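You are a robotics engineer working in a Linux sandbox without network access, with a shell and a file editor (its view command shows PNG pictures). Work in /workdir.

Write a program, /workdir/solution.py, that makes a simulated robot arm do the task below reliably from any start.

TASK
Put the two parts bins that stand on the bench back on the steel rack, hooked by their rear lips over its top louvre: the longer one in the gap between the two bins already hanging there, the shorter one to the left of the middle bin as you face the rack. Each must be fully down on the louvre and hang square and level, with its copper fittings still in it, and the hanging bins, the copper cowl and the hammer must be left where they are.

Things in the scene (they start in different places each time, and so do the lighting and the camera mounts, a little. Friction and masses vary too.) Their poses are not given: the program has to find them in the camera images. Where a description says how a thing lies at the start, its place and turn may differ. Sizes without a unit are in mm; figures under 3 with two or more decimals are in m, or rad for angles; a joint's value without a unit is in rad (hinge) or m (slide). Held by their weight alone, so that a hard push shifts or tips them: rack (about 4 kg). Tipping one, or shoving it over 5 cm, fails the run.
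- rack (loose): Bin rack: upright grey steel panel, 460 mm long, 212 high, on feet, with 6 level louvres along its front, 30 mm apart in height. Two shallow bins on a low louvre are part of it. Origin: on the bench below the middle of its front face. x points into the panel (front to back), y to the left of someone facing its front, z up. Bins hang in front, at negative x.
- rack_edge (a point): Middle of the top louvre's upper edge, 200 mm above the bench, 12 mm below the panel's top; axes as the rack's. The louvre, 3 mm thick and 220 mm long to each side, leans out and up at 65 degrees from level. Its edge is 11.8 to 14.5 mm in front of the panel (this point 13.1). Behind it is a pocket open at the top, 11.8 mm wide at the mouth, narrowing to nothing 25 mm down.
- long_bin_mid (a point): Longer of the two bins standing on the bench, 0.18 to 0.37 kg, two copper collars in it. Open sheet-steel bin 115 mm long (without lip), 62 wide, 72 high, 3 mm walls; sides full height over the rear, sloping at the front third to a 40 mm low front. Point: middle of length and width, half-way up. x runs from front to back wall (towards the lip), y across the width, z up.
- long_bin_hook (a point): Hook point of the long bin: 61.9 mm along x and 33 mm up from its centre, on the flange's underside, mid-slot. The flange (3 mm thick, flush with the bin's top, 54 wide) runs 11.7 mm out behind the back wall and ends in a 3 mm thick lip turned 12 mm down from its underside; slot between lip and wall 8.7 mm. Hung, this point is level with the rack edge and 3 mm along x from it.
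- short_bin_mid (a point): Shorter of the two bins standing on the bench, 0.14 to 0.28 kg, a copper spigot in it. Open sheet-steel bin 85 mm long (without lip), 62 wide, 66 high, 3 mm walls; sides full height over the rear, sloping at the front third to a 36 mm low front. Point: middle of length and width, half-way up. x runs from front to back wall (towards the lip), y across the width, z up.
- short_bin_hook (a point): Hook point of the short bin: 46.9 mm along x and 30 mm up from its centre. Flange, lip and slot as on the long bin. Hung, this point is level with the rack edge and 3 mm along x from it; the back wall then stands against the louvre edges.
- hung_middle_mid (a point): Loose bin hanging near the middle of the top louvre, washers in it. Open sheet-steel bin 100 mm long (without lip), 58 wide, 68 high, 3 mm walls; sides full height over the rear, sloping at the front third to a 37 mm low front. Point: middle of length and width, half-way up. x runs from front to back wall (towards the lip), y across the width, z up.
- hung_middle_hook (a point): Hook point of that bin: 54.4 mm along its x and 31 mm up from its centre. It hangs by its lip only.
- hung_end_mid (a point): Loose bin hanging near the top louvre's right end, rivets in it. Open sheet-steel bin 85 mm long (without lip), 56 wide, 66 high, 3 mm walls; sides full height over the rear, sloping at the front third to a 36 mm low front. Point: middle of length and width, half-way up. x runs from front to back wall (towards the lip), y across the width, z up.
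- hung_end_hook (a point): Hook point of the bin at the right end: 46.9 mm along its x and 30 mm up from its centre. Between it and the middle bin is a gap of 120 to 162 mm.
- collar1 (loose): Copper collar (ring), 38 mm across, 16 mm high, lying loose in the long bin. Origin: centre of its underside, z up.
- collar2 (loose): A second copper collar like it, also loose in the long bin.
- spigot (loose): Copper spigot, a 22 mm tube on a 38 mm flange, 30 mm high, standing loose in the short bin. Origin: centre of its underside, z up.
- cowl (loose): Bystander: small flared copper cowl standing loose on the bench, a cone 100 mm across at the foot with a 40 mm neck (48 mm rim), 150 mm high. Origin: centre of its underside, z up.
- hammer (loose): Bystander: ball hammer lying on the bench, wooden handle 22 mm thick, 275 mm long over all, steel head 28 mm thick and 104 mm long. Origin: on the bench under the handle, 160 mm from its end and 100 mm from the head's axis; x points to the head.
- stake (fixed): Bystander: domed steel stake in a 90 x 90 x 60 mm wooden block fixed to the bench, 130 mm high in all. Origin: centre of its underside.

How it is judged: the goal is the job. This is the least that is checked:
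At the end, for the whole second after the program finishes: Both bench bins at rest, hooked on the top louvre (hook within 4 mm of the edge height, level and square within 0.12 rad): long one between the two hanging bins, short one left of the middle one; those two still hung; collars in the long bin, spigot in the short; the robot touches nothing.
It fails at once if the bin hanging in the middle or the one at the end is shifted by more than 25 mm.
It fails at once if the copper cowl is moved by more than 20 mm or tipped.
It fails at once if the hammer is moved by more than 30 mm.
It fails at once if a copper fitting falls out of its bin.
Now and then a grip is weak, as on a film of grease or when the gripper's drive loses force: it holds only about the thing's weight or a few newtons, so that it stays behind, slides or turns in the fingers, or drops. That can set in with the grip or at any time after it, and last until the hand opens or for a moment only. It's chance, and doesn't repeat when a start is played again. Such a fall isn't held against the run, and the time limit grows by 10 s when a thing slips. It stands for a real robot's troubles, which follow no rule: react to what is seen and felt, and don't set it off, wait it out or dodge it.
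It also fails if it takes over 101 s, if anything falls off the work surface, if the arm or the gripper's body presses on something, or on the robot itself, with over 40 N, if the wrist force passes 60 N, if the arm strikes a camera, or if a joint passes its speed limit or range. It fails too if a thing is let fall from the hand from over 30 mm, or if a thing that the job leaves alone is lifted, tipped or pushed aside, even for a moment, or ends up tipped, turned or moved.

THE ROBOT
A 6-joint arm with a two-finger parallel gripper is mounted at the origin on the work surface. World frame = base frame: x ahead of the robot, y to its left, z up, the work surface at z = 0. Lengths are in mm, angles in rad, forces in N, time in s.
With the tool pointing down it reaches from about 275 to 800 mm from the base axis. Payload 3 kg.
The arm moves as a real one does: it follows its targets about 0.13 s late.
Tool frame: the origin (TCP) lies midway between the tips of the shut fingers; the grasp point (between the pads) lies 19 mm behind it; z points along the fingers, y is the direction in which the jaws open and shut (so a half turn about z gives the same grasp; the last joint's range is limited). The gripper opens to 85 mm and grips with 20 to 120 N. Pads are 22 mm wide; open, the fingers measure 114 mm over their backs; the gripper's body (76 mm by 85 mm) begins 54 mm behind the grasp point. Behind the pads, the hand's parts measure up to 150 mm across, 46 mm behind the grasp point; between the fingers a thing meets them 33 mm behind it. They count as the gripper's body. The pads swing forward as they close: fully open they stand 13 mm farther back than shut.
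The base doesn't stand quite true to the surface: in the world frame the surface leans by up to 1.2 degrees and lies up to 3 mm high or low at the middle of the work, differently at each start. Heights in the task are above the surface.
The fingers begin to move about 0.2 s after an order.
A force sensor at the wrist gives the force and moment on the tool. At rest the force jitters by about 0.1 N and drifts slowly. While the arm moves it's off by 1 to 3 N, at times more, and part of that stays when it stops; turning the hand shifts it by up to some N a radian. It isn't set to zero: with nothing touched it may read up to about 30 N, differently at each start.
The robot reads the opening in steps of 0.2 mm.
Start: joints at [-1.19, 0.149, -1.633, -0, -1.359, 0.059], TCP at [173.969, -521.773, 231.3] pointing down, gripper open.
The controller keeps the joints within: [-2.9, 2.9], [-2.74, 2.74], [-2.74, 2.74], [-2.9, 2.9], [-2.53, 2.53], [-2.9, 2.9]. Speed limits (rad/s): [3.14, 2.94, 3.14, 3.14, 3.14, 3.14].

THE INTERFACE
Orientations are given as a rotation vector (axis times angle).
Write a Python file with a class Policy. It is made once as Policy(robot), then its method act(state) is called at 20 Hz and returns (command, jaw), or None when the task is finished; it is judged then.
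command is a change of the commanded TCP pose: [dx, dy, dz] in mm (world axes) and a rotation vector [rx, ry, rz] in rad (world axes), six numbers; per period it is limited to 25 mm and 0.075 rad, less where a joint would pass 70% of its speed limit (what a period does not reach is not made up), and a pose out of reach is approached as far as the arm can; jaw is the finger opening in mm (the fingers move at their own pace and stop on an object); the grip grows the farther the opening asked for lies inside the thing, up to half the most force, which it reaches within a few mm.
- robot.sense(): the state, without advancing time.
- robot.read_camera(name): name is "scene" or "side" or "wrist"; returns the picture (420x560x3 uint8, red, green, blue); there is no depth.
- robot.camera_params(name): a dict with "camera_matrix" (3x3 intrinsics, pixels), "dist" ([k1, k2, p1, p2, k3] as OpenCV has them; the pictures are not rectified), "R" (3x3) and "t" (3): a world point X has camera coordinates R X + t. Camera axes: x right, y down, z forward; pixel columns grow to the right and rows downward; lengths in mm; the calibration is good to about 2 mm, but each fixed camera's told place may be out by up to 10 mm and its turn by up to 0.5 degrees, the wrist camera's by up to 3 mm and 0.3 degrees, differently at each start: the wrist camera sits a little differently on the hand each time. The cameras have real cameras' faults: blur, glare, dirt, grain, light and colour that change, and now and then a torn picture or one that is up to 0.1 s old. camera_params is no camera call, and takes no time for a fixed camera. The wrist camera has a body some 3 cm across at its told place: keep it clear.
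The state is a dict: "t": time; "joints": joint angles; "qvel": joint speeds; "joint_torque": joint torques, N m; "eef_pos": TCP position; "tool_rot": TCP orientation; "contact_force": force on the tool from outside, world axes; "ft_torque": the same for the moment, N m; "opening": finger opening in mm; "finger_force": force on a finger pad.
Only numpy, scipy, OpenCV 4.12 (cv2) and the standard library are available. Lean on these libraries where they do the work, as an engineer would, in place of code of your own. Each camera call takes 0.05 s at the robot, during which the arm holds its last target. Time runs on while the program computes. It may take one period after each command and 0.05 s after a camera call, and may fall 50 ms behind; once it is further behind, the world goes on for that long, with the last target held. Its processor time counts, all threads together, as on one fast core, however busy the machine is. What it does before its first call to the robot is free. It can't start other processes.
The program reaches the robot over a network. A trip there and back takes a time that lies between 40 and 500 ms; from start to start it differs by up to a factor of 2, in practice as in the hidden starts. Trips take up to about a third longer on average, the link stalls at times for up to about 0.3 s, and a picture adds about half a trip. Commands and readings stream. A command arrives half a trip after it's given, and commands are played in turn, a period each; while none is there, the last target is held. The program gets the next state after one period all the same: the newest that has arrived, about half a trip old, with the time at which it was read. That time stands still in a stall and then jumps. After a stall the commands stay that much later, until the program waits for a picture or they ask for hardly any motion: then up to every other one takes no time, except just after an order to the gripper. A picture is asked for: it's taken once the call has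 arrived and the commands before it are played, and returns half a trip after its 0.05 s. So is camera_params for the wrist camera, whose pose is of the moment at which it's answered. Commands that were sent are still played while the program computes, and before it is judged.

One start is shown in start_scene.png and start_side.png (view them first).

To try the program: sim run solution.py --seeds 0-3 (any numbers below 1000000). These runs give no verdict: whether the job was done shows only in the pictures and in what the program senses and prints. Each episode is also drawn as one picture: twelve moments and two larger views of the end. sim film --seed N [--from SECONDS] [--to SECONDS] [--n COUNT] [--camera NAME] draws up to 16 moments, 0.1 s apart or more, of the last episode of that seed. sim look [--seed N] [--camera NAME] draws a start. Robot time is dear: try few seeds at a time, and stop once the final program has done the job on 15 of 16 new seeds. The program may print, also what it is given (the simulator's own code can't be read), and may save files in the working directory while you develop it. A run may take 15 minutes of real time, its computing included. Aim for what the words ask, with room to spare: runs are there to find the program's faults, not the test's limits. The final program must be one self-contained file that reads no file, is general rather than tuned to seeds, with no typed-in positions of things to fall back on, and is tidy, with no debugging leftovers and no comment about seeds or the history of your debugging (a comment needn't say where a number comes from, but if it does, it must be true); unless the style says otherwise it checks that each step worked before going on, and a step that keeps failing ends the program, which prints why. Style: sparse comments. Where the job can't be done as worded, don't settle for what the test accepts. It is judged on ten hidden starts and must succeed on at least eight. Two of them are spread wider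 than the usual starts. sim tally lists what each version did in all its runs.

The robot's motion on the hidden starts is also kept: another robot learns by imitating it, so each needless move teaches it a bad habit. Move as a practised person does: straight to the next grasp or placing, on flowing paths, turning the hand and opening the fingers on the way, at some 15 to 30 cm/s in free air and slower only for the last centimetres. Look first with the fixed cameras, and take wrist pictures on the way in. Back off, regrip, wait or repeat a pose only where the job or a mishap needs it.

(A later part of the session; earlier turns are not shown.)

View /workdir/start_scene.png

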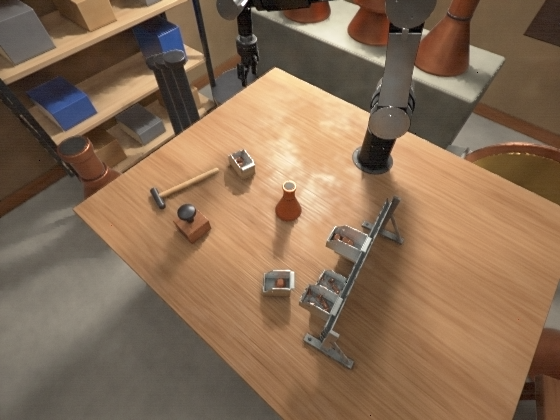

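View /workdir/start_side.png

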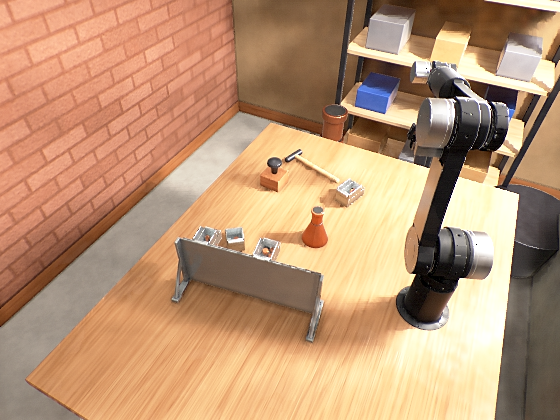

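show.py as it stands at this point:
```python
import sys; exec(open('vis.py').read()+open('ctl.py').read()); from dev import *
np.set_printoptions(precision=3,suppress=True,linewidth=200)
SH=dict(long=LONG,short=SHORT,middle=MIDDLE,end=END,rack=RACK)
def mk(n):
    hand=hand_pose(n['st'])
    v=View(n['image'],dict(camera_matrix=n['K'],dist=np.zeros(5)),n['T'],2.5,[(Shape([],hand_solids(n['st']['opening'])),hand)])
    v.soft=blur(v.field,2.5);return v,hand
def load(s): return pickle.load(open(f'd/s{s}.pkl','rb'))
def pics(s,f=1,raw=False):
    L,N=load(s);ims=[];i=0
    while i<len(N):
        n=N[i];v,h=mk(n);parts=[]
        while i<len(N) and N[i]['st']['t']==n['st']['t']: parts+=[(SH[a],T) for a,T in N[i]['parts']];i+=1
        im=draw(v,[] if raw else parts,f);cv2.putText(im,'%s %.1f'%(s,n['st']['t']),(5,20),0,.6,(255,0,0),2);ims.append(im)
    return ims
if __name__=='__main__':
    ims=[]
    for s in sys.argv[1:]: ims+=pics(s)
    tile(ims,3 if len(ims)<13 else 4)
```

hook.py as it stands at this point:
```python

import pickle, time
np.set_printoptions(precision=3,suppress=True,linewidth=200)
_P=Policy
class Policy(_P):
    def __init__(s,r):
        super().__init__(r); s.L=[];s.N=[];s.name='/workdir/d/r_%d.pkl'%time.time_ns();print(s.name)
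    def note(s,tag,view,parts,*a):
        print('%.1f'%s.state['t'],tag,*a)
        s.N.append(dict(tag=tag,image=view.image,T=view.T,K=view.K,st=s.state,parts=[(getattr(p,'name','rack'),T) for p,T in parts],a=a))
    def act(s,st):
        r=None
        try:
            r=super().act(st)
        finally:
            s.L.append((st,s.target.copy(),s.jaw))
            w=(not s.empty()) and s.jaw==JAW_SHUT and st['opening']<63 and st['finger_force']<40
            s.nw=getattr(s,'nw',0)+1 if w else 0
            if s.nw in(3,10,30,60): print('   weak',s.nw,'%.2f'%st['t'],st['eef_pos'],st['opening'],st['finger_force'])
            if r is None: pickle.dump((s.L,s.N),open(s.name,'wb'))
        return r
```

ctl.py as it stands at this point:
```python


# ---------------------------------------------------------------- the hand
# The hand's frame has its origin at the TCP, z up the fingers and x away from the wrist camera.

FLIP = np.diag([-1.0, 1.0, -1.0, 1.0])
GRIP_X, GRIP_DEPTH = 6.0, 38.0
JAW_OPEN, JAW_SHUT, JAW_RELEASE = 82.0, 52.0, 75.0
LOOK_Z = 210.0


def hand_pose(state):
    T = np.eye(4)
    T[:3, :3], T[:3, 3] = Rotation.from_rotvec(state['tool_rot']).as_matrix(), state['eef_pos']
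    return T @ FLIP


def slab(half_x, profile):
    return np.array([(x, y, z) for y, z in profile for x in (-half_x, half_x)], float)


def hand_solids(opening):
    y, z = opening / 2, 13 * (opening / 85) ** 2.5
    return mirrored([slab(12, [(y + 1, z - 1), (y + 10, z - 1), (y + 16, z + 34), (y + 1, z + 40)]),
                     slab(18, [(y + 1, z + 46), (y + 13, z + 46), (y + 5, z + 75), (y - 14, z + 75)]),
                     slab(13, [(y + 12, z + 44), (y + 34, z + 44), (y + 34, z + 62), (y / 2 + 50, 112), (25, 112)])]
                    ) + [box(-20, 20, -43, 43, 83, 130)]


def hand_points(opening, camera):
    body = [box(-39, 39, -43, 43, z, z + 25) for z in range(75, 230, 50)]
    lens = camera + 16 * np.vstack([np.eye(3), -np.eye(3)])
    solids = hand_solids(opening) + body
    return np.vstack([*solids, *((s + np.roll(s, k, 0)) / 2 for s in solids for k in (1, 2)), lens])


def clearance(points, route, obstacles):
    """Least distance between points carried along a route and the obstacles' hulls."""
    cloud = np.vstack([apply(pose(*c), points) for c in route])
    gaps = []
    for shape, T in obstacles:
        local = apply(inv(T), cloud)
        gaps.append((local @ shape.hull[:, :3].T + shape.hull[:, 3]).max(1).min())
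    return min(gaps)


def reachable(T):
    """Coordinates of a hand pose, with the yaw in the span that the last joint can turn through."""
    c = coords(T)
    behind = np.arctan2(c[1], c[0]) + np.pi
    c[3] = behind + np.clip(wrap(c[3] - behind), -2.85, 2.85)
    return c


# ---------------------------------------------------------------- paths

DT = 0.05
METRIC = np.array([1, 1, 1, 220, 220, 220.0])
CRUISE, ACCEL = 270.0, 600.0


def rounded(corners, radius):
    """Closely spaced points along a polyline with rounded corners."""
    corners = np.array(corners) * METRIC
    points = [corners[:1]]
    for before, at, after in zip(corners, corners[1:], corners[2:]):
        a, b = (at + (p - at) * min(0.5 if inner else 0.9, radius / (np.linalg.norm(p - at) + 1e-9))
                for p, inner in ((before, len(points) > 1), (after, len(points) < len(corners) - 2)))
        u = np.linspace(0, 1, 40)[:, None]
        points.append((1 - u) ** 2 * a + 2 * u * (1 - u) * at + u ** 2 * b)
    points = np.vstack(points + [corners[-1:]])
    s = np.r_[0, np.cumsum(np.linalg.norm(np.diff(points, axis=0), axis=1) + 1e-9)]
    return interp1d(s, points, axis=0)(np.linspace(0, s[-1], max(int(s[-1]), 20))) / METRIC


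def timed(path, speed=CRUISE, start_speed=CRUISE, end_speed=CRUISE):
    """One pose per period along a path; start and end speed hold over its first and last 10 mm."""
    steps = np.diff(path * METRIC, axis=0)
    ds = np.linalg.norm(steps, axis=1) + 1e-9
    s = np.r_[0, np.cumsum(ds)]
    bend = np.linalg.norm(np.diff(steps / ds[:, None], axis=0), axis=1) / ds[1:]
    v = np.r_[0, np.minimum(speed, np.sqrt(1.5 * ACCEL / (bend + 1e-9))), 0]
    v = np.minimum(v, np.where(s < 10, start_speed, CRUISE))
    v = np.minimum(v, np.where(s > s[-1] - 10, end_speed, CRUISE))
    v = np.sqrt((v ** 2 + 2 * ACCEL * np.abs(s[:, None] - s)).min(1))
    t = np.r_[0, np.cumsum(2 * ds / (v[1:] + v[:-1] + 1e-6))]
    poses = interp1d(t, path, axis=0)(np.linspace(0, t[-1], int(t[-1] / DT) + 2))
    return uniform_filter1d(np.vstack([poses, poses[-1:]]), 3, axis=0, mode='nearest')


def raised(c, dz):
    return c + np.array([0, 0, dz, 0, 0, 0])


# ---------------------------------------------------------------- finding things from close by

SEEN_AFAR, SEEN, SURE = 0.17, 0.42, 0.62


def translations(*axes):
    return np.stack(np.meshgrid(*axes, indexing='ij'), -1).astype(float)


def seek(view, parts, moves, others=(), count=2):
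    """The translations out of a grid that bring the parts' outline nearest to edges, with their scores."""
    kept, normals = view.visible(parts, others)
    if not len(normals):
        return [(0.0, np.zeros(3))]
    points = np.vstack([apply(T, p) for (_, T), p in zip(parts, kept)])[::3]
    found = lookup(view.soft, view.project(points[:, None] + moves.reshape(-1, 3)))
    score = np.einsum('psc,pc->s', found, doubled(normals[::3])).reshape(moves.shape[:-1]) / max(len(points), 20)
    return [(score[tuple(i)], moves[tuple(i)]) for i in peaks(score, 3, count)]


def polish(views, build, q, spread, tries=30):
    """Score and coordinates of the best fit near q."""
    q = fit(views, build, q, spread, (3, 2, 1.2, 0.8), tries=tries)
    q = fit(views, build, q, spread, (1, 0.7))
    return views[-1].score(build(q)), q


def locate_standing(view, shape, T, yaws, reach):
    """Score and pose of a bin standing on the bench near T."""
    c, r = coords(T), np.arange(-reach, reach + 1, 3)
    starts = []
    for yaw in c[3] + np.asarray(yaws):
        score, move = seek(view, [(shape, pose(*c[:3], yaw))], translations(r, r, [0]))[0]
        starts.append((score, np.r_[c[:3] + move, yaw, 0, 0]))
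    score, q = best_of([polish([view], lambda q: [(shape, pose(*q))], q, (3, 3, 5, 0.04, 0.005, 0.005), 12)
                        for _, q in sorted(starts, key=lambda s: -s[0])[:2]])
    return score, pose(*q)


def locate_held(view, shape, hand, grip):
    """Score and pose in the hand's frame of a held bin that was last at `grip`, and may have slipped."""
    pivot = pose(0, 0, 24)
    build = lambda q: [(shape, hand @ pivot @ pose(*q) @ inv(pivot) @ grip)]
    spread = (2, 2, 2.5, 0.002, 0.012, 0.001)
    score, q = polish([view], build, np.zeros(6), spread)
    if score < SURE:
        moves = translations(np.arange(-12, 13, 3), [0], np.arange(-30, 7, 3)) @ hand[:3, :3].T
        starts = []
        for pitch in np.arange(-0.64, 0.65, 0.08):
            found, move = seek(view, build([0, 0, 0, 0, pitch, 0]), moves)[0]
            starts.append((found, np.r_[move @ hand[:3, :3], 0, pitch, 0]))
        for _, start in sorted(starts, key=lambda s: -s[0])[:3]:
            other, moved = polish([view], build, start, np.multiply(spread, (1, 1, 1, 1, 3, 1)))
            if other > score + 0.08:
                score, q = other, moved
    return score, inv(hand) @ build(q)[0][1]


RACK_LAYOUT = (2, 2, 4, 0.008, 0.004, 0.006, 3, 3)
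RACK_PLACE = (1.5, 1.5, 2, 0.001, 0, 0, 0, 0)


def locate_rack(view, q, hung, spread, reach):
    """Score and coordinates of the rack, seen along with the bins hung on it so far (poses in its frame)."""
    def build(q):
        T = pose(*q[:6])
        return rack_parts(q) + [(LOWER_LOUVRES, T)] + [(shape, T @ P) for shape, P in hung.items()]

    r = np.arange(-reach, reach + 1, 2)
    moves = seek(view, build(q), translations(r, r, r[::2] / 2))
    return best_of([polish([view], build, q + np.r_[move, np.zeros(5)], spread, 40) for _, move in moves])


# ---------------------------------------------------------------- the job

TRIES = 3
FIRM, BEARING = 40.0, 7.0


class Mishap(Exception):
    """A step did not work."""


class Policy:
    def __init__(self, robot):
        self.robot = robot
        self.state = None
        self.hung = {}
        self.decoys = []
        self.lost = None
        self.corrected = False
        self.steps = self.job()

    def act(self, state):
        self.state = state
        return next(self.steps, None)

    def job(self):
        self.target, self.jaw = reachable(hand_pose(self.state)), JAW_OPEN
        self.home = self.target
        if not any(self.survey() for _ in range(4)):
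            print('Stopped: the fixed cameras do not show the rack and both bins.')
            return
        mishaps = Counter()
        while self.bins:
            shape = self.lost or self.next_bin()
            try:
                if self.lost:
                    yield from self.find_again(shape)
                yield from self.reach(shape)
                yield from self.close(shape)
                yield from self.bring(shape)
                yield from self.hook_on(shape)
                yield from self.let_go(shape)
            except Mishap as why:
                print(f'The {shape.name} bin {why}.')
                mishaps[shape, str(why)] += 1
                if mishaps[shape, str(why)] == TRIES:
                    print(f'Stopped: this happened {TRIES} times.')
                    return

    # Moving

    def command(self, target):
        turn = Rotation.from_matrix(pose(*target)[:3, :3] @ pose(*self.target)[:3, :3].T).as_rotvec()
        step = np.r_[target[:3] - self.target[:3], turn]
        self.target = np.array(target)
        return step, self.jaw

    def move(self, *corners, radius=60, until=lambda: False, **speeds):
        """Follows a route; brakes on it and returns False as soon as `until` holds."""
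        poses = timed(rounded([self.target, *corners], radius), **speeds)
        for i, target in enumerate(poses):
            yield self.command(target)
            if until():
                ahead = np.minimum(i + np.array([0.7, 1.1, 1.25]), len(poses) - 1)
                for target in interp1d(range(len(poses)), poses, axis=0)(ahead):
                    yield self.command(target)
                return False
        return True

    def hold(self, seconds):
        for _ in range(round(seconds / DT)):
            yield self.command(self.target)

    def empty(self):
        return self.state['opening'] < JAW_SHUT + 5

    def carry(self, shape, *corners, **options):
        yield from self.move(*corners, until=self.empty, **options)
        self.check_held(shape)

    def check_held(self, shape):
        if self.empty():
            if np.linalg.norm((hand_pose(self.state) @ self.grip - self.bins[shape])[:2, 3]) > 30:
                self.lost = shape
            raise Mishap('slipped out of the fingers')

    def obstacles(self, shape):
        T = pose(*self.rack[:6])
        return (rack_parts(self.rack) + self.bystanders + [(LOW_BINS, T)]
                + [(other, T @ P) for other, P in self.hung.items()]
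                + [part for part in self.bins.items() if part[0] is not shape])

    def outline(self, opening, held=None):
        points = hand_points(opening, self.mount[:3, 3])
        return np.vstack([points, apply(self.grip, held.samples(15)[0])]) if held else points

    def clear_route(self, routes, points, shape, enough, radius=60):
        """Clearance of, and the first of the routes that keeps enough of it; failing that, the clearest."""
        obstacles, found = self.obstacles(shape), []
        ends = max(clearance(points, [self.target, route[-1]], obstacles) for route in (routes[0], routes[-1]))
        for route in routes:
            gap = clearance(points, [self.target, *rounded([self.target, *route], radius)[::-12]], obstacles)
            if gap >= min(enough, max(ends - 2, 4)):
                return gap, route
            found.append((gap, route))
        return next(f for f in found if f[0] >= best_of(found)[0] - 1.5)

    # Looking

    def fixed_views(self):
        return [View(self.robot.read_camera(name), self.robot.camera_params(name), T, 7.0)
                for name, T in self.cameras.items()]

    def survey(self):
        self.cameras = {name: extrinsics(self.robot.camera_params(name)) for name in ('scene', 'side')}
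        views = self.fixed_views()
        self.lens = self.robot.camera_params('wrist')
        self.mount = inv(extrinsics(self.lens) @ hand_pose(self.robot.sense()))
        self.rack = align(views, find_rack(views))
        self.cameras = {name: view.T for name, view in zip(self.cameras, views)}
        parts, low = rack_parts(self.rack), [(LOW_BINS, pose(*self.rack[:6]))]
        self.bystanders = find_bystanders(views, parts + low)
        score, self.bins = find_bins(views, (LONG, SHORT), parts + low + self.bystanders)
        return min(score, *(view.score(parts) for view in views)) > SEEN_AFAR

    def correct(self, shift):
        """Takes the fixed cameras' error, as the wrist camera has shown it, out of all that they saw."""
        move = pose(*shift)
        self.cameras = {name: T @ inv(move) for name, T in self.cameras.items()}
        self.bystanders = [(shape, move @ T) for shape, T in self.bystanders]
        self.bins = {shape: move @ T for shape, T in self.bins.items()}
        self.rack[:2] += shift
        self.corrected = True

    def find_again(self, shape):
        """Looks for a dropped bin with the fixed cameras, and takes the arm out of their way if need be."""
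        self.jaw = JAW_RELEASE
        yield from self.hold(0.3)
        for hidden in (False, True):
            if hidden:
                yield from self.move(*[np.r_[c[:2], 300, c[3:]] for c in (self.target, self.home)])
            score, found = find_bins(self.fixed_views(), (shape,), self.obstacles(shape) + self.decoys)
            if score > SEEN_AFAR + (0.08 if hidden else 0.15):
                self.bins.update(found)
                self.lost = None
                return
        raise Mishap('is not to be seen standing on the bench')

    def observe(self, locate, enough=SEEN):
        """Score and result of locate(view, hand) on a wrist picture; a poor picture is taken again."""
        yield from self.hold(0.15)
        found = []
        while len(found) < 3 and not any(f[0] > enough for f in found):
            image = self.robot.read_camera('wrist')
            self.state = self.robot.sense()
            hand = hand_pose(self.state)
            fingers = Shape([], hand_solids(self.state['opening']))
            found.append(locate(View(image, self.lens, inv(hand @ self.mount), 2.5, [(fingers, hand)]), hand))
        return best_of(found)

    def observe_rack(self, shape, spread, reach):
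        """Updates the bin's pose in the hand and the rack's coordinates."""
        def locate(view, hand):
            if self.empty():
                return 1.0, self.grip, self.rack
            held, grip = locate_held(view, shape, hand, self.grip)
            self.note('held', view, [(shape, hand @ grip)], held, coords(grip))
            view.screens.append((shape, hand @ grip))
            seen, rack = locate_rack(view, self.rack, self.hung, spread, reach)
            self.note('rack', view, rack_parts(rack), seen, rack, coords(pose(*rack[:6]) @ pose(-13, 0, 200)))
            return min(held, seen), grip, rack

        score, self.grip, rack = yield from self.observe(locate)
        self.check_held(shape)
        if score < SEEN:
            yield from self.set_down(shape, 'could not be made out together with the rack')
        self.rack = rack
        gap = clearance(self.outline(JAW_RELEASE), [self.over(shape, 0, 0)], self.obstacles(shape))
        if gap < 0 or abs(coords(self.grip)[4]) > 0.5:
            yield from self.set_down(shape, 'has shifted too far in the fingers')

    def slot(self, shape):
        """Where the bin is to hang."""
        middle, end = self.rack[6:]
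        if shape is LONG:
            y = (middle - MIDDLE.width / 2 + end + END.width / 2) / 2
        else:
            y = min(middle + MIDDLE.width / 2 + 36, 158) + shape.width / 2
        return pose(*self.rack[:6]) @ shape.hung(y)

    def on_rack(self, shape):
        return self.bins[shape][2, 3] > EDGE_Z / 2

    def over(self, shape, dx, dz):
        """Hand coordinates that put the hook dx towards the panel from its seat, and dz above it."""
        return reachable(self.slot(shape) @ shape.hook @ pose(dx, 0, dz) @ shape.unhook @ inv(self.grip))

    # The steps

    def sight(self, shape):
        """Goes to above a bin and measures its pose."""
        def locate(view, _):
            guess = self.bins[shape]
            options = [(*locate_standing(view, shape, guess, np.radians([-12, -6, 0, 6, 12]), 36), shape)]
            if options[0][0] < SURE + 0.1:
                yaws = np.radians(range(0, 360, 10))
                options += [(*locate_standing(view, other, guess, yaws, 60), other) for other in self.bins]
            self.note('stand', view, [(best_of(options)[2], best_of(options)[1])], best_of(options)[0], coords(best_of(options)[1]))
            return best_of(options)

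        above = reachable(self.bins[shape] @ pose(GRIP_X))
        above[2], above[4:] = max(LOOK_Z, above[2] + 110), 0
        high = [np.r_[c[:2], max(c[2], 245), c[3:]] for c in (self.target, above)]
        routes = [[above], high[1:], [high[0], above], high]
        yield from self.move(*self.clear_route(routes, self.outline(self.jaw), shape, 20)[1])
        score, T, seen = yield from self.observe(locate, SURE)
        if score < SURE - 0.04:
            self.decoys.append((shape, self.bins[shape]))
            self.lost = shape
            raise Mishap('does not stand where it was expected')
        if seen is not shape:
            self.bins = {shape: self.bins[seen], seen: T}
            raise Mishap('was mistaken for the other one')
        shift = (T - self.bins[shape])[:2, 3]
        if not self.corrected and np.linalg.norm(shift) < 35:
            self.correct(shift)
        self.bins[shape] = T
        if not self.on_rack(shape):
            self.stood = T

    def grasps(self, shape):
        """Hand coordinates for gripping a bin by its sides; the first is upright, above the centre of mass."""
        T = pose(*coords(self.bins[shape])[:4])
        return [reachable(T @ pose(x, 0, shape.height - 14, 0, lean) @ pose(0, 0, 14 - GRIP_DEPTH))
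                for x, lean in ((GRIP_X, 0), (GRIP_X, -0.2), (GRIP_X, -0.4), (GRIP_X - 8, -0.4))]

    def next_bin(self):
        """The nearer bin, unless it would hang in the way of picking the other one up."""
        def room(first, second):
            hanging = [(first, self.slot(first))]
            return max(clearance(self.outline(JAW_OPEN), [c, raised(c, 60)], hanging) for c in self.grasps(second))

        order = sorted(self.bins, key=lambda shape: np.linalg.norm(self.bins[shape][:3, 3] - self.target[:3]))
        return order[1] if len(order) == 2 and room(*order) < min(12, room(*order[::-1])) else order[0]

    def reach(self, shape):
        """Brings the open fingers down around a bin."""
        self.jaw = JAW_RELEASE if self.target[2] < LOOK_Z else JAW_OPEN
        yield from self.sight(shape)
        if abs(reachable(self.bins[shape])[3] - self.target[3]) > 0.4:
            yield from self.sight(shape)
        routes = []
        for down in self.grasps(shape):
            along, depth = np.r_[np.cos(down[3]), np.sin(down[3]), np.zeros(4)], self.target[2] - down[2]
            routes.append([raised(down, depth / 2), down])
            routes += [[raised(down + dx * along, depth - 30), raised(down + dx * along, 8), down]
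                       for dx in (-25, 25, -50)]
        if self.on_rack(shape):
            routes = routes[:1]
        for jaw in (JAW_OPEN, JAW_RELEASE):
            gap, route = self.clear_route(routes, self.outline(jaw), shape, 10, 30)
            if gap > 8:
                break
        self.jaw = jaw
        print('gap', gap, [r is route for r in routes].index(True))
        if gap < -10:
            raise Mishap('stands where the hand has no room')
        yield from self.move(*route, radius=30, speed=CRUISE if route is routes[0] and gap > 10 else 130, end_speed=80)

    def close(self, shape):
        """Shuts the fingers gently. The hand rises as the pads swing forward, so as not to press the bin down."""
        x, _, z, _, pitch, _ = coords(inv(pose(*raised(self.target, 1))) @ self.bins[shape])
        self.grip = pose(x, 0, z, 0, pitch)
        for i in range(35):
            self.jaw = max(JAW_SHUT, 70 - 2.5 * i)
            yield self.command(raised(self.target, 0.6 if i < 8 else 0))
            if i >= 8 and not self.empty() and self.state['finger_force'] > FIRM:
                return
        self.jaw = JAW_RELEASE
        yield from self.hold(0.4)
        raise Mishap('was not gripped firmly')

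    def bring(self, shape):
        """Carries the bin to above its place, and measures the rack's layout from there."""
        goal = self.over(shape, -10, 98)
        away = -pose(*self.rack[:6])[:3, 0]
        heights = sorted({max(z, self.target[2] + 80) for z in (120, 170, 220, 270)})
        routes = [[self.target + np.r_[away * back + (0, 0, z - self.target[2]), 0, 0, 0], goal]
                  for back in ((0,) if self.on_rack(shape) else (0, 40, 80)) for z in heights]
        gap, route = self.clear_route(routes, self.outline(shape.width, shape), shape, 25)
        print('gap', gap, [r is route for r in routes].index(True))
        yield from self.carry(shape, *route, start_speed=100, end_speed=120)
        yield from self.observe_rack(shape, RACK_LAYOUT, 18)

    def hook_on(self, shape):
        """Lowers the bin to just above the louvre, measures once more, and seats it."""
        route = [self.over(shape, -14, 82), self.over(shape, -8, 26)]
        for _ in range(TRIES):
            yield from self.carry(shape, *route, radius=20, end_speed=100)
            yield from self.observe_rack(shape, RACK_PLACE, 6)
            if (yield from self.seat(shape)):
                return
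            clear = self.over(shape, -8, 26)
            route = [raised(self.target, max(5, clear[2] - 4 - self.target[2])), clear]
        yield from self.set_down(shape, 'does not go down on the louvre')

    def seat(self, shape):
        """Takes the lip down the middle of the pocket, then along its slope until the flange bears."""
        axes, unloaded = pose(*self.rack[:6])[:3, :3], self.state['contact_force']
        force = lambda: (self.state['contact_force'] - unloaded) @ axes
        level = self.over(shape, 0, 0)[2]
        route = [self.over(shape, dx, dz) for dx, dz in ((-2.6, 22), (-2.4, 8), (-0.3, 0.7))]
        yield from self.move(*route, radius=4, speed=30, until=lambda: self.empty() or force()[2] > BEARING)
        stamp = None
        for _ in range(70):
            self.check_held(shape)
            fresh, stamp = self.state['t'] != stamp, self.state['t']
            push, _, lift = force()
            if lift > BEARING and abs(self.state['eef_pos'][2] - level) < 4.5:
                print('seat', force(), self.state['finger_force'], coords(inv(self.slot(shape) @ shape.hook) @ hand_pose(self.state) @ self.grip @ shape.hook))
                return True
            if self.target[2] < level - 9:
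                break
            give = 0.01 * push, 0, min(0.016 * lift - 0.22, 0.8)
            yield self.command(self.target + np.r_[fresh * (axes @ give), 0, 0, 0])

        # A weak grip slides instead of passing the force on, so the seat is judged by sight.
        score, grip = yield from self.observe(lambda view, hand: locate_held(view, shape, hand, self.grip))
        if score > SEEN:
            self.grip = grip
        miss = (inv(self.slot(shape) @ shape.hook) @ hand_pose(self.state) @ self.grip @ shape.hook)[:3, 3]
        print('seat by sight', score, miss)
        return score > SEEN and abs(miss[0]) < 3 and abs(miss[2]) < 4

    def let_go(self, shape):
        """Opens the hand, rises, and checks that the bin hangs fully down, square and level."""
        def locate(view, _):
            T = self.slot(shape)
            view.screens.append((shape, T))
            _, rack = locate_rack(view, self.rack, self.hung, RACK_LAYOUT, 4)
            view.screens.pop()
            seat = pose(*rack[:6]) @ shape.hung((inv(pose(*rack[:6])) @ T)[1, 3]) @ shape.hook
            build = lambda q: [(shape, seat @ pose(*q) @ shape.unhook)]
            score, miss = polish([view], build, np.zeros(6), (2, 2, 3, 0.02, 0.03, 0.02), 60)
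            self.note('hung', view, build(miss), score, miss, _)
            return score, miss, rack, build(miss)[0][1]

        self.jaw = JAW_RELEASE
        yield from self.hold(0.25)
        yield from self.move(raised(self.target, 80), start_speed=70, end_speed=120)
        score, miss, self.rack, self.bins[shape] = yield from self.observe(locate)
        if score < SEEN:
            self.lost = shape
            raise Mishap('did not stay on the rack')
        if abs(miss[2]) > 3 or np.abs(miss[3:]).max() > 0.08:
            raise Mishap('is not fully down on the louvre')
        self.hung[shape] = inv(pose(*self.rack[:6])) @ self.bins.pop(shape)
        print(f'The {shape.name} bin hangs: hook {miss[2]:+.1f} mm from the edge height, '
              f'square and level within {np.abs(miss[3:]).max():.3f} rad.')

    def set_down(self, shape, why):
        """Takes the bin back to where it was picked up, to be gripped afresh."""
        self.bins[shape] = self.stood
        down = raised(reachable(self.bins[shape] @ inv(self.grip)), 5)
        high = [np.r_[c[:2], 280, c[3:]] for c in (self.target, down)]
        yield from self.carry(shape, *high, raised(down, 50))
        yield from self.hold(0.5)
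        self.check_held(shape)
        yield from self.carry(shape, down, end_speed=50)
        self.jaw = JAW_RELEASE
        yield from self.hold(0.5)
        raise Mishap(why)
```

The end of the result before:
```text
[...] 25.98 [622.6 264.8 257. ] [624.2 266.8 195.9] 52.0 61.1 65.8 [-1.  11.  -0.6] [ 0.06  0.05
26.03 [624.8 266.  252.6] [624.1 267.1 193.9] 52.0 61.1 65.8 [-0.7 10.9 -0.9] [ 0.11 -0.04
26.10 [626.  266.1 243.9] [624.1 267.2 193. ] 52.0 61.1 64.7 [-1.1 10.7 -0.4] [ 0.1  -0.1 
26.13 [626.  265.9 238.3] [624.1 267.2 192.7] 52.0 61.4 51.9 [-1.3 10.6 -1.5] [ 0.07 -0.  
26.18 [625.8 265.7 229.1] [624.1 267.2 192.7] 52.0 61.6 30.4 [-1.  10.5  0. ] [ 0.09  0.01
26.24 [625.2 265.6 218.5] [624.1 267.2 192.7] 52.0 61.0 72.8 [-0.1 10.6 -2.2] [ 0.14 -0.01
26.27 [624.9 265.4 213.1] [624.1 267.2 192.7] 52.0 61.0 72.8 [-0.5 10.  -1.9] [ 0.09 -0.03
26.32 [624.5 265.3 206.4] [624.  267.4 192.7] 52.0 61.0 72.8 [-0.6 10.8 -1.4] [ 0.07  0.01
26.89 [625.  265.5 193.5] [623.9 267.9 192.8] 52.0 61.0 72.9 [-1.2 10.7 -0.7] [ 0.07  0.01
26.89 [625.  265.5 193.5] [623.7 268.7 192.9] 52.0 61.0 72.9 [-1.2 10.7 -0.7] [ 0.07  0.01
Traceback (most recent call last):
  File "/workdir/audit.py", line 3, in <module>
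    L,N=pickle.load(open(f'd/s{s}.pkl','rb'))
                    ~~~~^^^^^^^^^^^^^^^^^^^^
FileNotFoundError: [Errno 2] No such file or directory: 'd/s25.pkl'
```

```bash
cd /workdir; grep -A12 "seed 25:" run.log | cut -c1-160; python3 - <<'E'
s=open('hook.py').read()
s=s.replace("    def act(s,st):","        if len(s.N)==1: pickle.dump((s.L,s.N),open(s.name,'wb'))\n    def act(s,st):")
open('hook.py','w').write(s)
E
sim film --seed 25 --from 6.5 --to 16 --n 12 --camera wrist
```

View /workdir/pics/film_54_25.png

```text
seed 25: stopped at 16.02 s: the arm or the gripper's body pressed on something with over 40 N (gripper body on long_bin_c4) (16.02 s, 2.52 s of it while the pr
  peaks (forces smoothed over 0.04 s; joint_speed as a share of its limit): {'wrist_N': 49.12, 'joint_speed': 0.42}
  printed:
    /workdir/d/r_1799225271350985596.pkl
    6.8 stand 0.7769029380380325 [ 549.805 -346.52     8.562   -1.141   -0.001    0.001]
    gap 160.68600369560465 0
    gap 32.56107745560928 1
    14.5 held 0.5993150991985343 [  6.564  -1.301 -26.887   0.     -0.241  -0.001]
    14.5 rack 0.8072316559842404 [ 422.448  375.645   -2.117    1.821    0.009    0.011   24.853 -175.413] [427.411 365.292 197.976   1.821   0.009   0.011]
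seed 24 drawn, picture: /workdir/pics/film_54_24.png
seed 25 drawn, picture: /workdir/pics/film_54_25.png
2 run
picture: /workdir/pics/part_2_25.png
```

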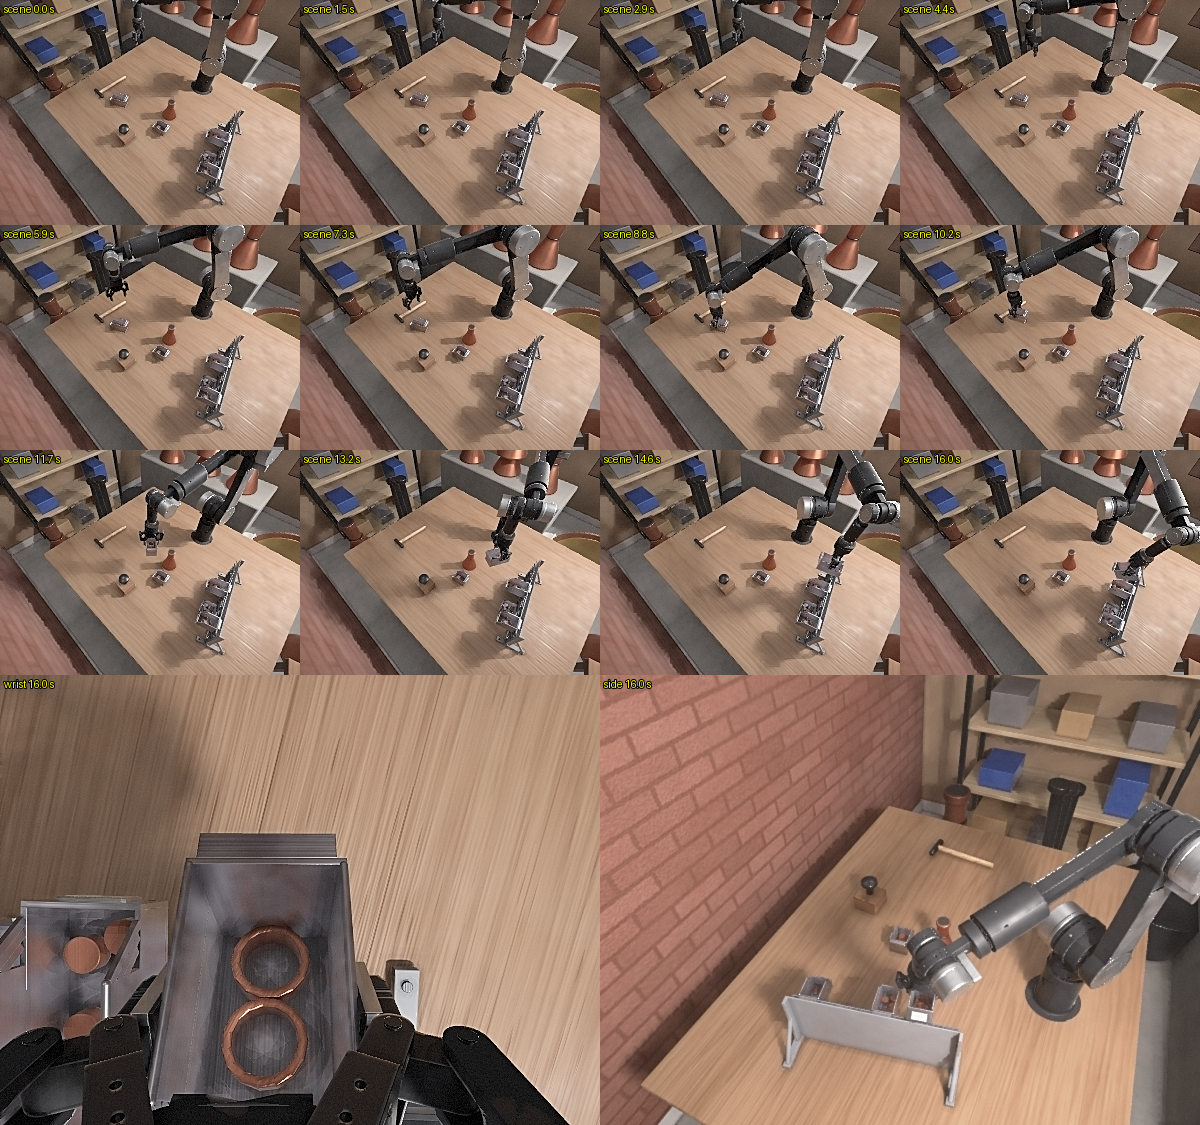

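```bash
cd /workdir; python3 - <<'E'
s=open('ctl.py').read()
def rep(a,b):
    global s
    assert s.count(a)==1,(a,s.count(a)); s=s.replace(a,b)
a=s.index("def locate_standing");b=s.index("def locate_held")
s=s[:a]+'''def locate_standing(view, shape, T, yaws, reach, count=2):
    """Score, pose and shape of a bin standing near T, turned by about one of the yaws."""
    c, r = coords(T), np.arange(-reach, reach + 1, 3)
    starts = []
    for yaw in c[3] + np.asarray(yaws):
        score, move = seek(view, [(shape, pose(*c[:3], yaw))], translations(r, r, [0]))[0]
        starts.append((score, np.r_[c[:3] + move, yaw, 0, 0]))
    score, q = best_of([polish([view], lambda q: [(shape, pose(*q))], q, (3, 3, 5, 0.04, 0.005, 0.005), 12)
                        for _, q in sorted(starts, key=lambda s: -s[0])[:count]])
    return score, pose(*q), shape


def identify(view, shape, T, shapes):
    """Score, pose and shape of the bin near T. It may be another one than thought, or face the other way."""
    found = locate_standing(view, shape, T, np.radians([-12, -6, 0, 6, 12]), 36)
    if found[0] < SURE + 0.2:
        found = best_of([found, locate_standing(view, shape, T, np.radians(range(0, 360, 12)), 54)])
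    level = pose(*found[1][:2, 3], T[2, 3], coords(found[1])[3])
    return best_of([found] + [locate_standing(view, other, level, [turn], 30, 1)
                              for other in shapes for turn in (0, np.pi) if turn or other is not shape])


'''+s[b:]
a=s.index("            guess = self.bins[shape]\n");b=s.index("        above = reachable(self.bins")
s=s[:a]+'''            found = identify(view, shape, self.bins[shape], self.bins)
            self.note('stand', view, [(found[2], found[1])], found[0], coords(found[1]))
            return found

'''+s[b:]
open('ctl.py','w').write(s)
E
cat > t11.py <<'E'
from show import *
from multiprocessing import Pool
def one(s):
    rng=np.random.default_rng(s);L,N=load(s);out=[]
    for n in N:
        v,h=mk(n)
        if n['tag']=='stand':
            sh=SH[n['parts'][0][0]];T=n['parts'][0][1];r=[]
            if T[2,3]>50: continue
            for g in (LONG,SHORT):
                for turn in (0,np.pi):
                    G=pose(*T[:2,3]+rng.uniform(-22,22,2),0,coords(T)[3]+turn+rng.uniform(-.15,.15))
                    sc,U,f=identify(v,g,G,[LONG,SHORT]);e=coords(inv(T)@U)
                    r.append(('ok' if f is sh and abs(e[3])<.03 and abs(e[:2]).max()<3 else 'BAD%s'%e)+' z%.1f'%e[2])
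            alt=[locate_standing(v,g,pose(*T[:2,3],0,coords(T)[3]),[t],30,1)[0] for g in(LONG,SHORT) for t in(0,np.pi) if t or g is not sh]
            out.append(f'{s} stand {sc:.2f} alt {max(alt):.2f} {r}')
        if n['tag']=='held':
            sh=SH[n['parts'][0][0]];g=inv(h)@n['parts'][0][1];bad=[];pv=pose(0,0,24)
            for k in range(8):
                m=[.25,.25,.5,.5,1,1,1,1][k]
                d=np.array([rng.uniform(-8,8),0,rng.uniform(0,22),0,rng.uniform(-.45,.45),0])*m
                sc,g2=locate_held(v,sh,h,pv@pose(*d)@inv(pv)@g);e=((g2-g)@sh.hook)[:3,3]
                if abs(e[0])>1 or abs(e[2])>2: bad.append('%.2f %s e%s'%(sc,d[[0,2,4]].round(2),e[[0,2]].round(1)))
            out.append(f"{s} held {n['a'][0]:.2f} {bad}" if bad else None)
    return out
if __name__=='__main__':
    for o in Pool(4).map(one,[10,11,14,15,17,18,21,23,24]):
        for l in o:
            if l: print(l)
E
OMP_NUM_THREADS=1 python3 t11.py
```

```text
10 stand 0.86 alt 0.69 ['ok z-0.0', 'ok z0.2', 'ok z0.2', 'ok z0.1']
10 held 0.78 ['0.72 [-2.89  9.97 -0.12] e[-3.4 10.2]', '0.74 [ 0.29  7.09 -0.2 ] e[-2.5  4.2]']
10 held 0.79 ['0.73 [-0.5   6.32 -0.06] e[-1.1  2. ]']
10 stand 0.95 alt 0.68 ['ok z0.1', 'ok z-0.1', 'ok z-0.0', 'ok z0.2']
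10 held 0.83 ['0.72 [ 2.01  5.5  -0.07] e[-1.5  2.5]']
10 held 0.83 ['0.71 [ 1.16  2.92 -0.11] e[-1.7  3.6]', '0.71 [-1.92  2.15  0.09] e[-1.  -1.5]', '0.70 [ 2.48  4.2  -0.06] e[-1.7  3.3]']
11 stand 0.91 alt 0.72 ['ok z0.1', 'ok z0.6', 'ok z0.1', 'ok z0.1']
11 held 0.85 ['0.68 [ 0.65  1.51 -0.08] e[-1.6  3.6]']
11 held 0.82 ['0.69 [0.69 1.11 0.09] e[ 3.7 -2.3]', '0.65 [-1.13  0.18 -0.07] e[-2.   7.3]']
11 stand 0.89 alt 0.58 ['ok z-0.2', 'ok z-0.7', 'ok z-0.1', 'ok z-0.0']
11 held 0.87 ['0.69 [0.91 2.71 0.08] e[ 3.2 -1.5]', '0.65 [-2.26  3.47 -0.11] e[-3.8  8.9]', '0.66 [-7.36  1.48 -0.09] e[-4.   3.1]']
11 held 0.86 ['0.70 [ 1.12  5.1  -0.08] e[-2.5  5.2]', '0.65 [-3.72  3.95 -0.15] e[-3.9  9. ]', '0.70 [-6.74 13.44 -0.24] e[-7.9 15.9]']
14 stand 0.96 alt 0.71 ['ok z-0.3', 'ok z0.1', 'ok z0.4', 'ok z0.2']
14 held 0.77 ['0.65 [1.02 0.9  0.07] e[ 1.  -3.4]', '0.67 [ 0.93  1.05 -0.07] e[-2.1  2.7]']
14 stand 1.08 alt 0.73 ['ok z0.5', 'ok z0.4', 'ok z-0.3', 'ok z1.3']
14 held 0.84 ['0.64 [-1.98  0.81  0.11] e[ 1.6 -6. ]', '0.62 [ 4.3  10.14 -0.1 ] e[-2.9  7.8]', '0.66 [-2.41  6.29 -0.3 ] e[-7.2 13.5]']
14 held 0.77 ['0.64 [ 0.53  2.75 -0.1 ] e[-1.7  3. ]', '0.65 [-1.03  0.42 -0.08] e[-1.5  3. ]', '0.64 [-1.65  4.26 -0.08] e[-1.4  2.8]']
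15 stand 0.95 alt 0.73 ['ok z-0.0', 'ok z-0.1', 'ok z-0.0', 'ok z-0.1']
15 held 0.73 ['0.70 [ 0.22  5.18 -0.11] e[-2.9  6.5]', '0.77 [ 0.28 10.39 -0.08] e[ 0.6 -3.4]', '0.75 [3.27 5.14 0.21] e[-2.1  0.1]', '0.76 [ 4.23 17.23 -0.12] e[ 0.5 -3.2]', '0.76 [1.4  5.47 0.27] e[ 0.5 -3.5]', '0.76 [-3.86 14.8  -0.38] e[ 0.6 -3.3]', '0.74 [-4.05  7.88 -0.3 ] e[-2.2  0.1]']
15 held 0.72 ['0.72 [-0.96  1.11 -0.1 ] e[-2.8  6.3]', '0.77 [3.2  0.98 0.06] e[ 0.4 -3.2]', '0.77 [-1.25 21.48  0.25] e[ 0.4 -3.2]', '0.77 [5.67 9.09 0.33] e[ 0.4 -3.4]', '0.77 [6.61 7.79 0.2 ] e[ 0.4 -3.2]']
15 stand 0.96 alt 0.68 ['ok z-0.1', 'ok z-0.2', 'ok z-0.1', 'ok z-0.0']
15 held 0.79 ['0.67 [-1.16  2.25 -0.05] e[-4.2  1.3]']
17 stand 0.87 alt 0.67 ['ok z0.0', 'ok z0.1', 'ok z0.0', 'ok z0.3']
17 held 0.84 ['0.69 [-3.94  1.97 -0.15] e[-8.4  6.1]', '0.83 [-4.75  7.88  0.33] e[-1.9  3.7]', '0.83 [-2.42 21.8   0.06] e[-1.9  3.6]', '0.83 [-4.21 14.49  0.14] e[-1.9  3.6]']
17 held 0.87 ['0.63 [-3.03 10.   -0.22] e[-8.3 14.9]', '0.84 [-1.51  1.88 -0.07] e[-1.9  3.7]', '0.64 [-0.17 18.51 -0.14] e[-5.7 15.6]', '0.64 [-4.35  1.84 -0.23] e[-7.8 13.3]']
17 stand 0.92 alt 0.62 ['ok z0.3', 'ok z0.2', 'ok z0.4', 'ok z0.3']
17 held 0.96 ['0.72 [ 0.11  0.12 -0.09] e[-1.9  3.5]', '0.77 [ 0.78  1.97 -0.23] e[-5.7  7.8]']
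17 held 0.93 ['0.74 [ 0.65  4.81 -0.08] e[-1.8  3.3]', '0.72 [-5.43 15.43  0.02] e[-0.7  4.6]', '0.73 [-0.9   5.89 -0.12] e[-2.4  4.3]']
18 stand 1.05 alt 0.79 ['ok z0.1', 'ok z0.2', 'ok z0.1', 'ok z0.2']
18 held 0.85 ['0.69 [1.63 4.89 0.1 ] e[ 1.7 -5.5]', '0.87 [ 1.    7.01 -0.17] e[-2.4  2.9]', '0.66 [ 1.01  8.66 -0.22] e[-8.8 15.3]', '0.70 [ 6.74  2.87 -0.11] e[0.6 4.3]', '0.82 [-1.8  19.37 -0.09] e[-1.5  2.7]', '0.68 [5.98 7.26 0.11] e[ 1.7 -5.2]']
18 held 0.85 ['0.81 [ 1.4   0.66 -0.07] e[-1.5  2.8]', '0.87 [ 0.91  0.69 -0.11] e[-2.4  2.8]', '0.69 [-2.47  4.34  0.09] e[ 1.6 -5.3]', '0.87 [ 1.6   2.36 -0.12] e[-2.5  2.9]', '0.87 [-7.17  0.5  -0.33] e[-2.5  3. ]', '0.84 [-2.47  5.29  0.4 ] e[-3.   8.8]']
18 stand 0.84 alt 0.58 ['ok z0.6', 'ok z0.6', 'ok z0.6', 'ok z0.5']
18 held 0.89 ['0.70 [-1.34  0.22  0.08] e[ 1.3 -4.4]', '0.74 [-7.23  0.86 -0.22] e[-6.8 12.6]']
18 held 0.88 ['0.72 [-1.11  1.32  0.07] e[ 0.8 -2.4]', '0.71 [ 3.89  1.42 -0.18] e[-4.9  7.6]', '0.73 [ 2.4   8.89 -0.27] e[-6.6 12.1]']
21 stand 0.96 alt 0.69 ['ok z0.1', 'ok z0.2', 'ok z-0.4', 'ok z-0.0']
21 held 0.79 ['0.63 [ 1.7   9.46 -0.28] e[-5.9  8.2]']
21 held 0.82 ['0.63 [-0.9   0.08 -0.07] e[-3.4 -0.5]']
21 stand 0.99 alt 0.76 ['ok z-0.1', 'ok z0.1', 'ok z0.1', 'ok z-0.1']
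21 held 0.82 ['0.74 [-0.31  1.41  0.06] e[ 3.8 -1.9]', '0.72 [ 1.57  4.42 -0.09] e[-1.7  3.3]', '0.72 [ 3.01 14.09  0.09] e[ 3.8 -1.6]']
21 held 0.81 ['0.71 [ 1.25  5.49 -0.05] e[-1.7  3.6]', '0.76 [-1.15  0.85 -0.15] e[-2.8  5.8]', '0.67 [-2.43 13.12 -0.11] e[-3.6 13.1]', '0.66 [4.29 0.14 0.08] e[ 7.4 -3.8]']
23 stand 0.89 alt 0.66 ['ok z-0.2', 'ok z-0.3', 'ok z-0.2', 'ok z-0.4']
23 held 0.84 ['0.64 [4.52 3.66 0.08] e[ 3.6 -1.5]', '0.63 [-2.45  5.33 -0.1 ] e[-1.4  3.1]']
23 stand 0.85 alt 0.63 ['ok z0.1', 'ok z0.2', 'ok z0.2', 'ok z-0.0']
23 held 0.70 ['0.65 [-0.23 14.66 -0.31] e[-4. 13.]']
23 held 0.73 ['0.75 [-3.74  0.62 -0.09] e[-3.1  5.7]']
24 stand 0.80 alt 0.47 ['ok z-0.3', 'ok z-0.5', 'ok z-0.7', 'ok z-0.4']
24 stand 0.76 alt 0.50 ['ok z-0.4', 'ok z-0.4', 'ok z0.1', 'ok z0.0']
24 stand 0.82 alt 0.62 ['ok z0.1', 'ok z0.4', 'ok z0.1', 'ok z0.2']
24 stand 0.82 alt 0.61 ['ok z0.2', 'ok z0.0', 'ok z-0.1', 'ok z-0.0']
24 stand 0.71 alt 0.56 ['ok z0.3', 'ok z2.9', 'ok z0.3', 'ok z0.3']
24 held 0.64 ['0.60 [ 3.32  3.41 -0.06] e[-0.8  2.2]']
```

```bash
cd /workdir; cat > t12.py <<'E'
from show import *
off=np.linspace(-8,8,33);acc={}
for s in range(10,25):
    L,N=load(s)
    for n in N:
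        if n['tag']=='held' and abs(n['a'][1][4])<.1:
            v,h=mk(n);sh=SH[n['parts'][0][0]];T=n['parts'][0][1]
            for k,seg in enumerate(sh.segments):
                S=Shape([seg],[box(0,1,0,1,-999,-998)])
                if np.linalg.norm(seg[1]-seg[0])<4: continue
                kept,nn=v.visible([(S,T)],[(sh,T)])
                if len(nn)<2: continue
                nn=nn*np.sign(nn[0][np.argmax(abs(nn[0]))])
                line=v.place([(S,T)],kept)[:,None]+off[:,None]*nn[:,None]
                acc.setdefault((sh.name,k),[]).append((len(nn),np.einsum('psc,pc->s',lookup(v.field,line),doubled(nn))/len(nn)))
for (nm,k),a in sorted(acc.items()):
    p=np.mean([x[1] for x in a],0)
    print(nm[0],str(SH[nm].segments[k].round().astype(int).ravel()).ljust(28),'n%2d x%2d'%(np.mean([x[0] for x in a]),len(a)),''.join(('|' if i==16 else '')+str(int(np.clip(x*6.5,0,9))) for i,x in enumerate(p)))
ims=[]
for s in (18,15):
    L,N=load(s);n=[n for n in N if n['tag']=='held'][0];v,h=mk(n);ims.append(draw(v,[(LONG,n['parts'][0][1])],3.5,(150,90,390,400)))
tile(ims,2)
E
python3 t12.py
```

View /workdir/v.png

```text
l [ 58  31  72 -19  31  72]    n 7 x30 3333333344444555|54322111000000000
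l [ 58 -31  72 -19 -31  72]    n17 x30 1000000001112233|44444333333333322
l [ 54  28  72 -19  28  72]    n11 x30 0000000000112233|34433333333333444
l [ 54 -28  72 -19 -28  72]    n19 x30 4333334433322233|32221111000000000
l [-19  31  72 -50  31  40]    n18 x30 4454432211111233|45554332211110000
l [-50  31  40 -58  31  40]    n 3 x30 0000000000001235|66654321111100011
l [-58  31  40 -58   0  40]    n12 x30 2222111011122334|43321000000012356
l [-19 -31  72 -50 -31  40]    n18 x30 1111222233333322|22333333444433222
l [-50 -31  40 -58 -31  40]    n 3 x30 0000000111123455|55543210000000000
l [-58 -31  40 -58   0  40]    n12 x30 2211100001112334|44321100000012345
l [-54  28  40 -54   0  40]    n11 x30 3321100000012357|77643211000000000
l [-54 -28  40 -54   0  40]    n11 x30 4321100000012345|65432100000000000
l [-58  31   0 -58  16   0]    n 4 x30 0000000000000123|33221101123445554
l [-58 -31   0 -58 -16   0]    n 2 x30 0000000000000122|21100000001234444
l [54  0  3 54 28  3]          n11 x30 0000000001122334|44432211111110000
l [ 54  28   3 -54  28   3]    n42 x30 1111111111123567|76532111000000000
l [ 54   0   3  54 -28   3]    n11 x30 0000000011122233|44332221111111111
l [ 54 -28   3 -54 -28   3]    n42 x30 0000001111122355|55432211100000000
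l [-60   0  13 -60  19  13]    n 7 x30 0000000000001245|55443333221111122
l [-60   0  13 -60 -19  13]    n 7 x30 0000000000001356|66544333221111122
l [-58  31   0 -58  31  40]    n16 x30 0000000000000123|33221111111111110
l [-58 -31   0 -58 -31  40]    n16 x30 0000000000001123|33333333333222211
s [ 42  31  66 -14  31  66]    n 4 x28 2222222222233444|54432211100000000
s [ 42 -31  66 -14 -31  66]    n16 x28 1000000000112233|34444444443332222
s [ 40  28  66 -14  28  66]    n 9 x28 0000000001122333|33333323333333334
s [ 40 -28  66 -14 -28  66]    n17 x28 4444444332222333|43332221110000000
s [-14  31  66 -36  31  36]    n15 x28 6553211000011234|43321000000000000
s [-36  31  36 -42  31  36]    n 3 x28 0000000000001245|67654211111122222
s [-42  31  36 -42   0  36]    n12 x28 1111222211111245|55432100000123567
s [-14 -31  66 -36 -31  36]    n15 x28 1111111111122344|44443332233455555
s [-36 -31  36 -42 -31  36]    n 3 x28 1111111111222344|43210000000000000
s [-42 -31  36 -42   0  36]    n12 x28 0011112111111235|55432100000113455
s [-40  28  36 -40   0  36]    n11 x28 5443210000012457|87642000000000000
s [-40 -28  36 -40   0  36]    n11 x28 5543210000011345|55321000000000000
s [-42  31   0 -42  16   0]    n 5 x28 0000000000000013|33321000000000000
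s [-42 -31   0 -42 -16   0]    n 4 x28 2333322233333334|44433211100000000
s [40  0  3 40 28  3]          n11 x28 0000000000012346|66543211000000000
s [ 40  28   3 -40  28   3]    n29 x28 2222222222223567|77543211100000011
s [ 40   0   3  40 -28   3]    n11 x28 0000000001123456|76643211000001111
s [ 40 -28   3 -40 -28   3]    n29 x28 0011111111123455|55432111000000000
s [-45   0  12 -45  19  12]    n 7 x28 0000000000002355|54321000112344443
s [-45   0  12 -45 -19  12]    n 7 x28 1112222222334455|54311000012334443
s [-42  31   0 -42  31  36]    n14 x28 0000000000001234|44321000000000000
s [-42 -31   0 -42 -31  36]    n14 x28 0000000000001123|33332211100000000
```

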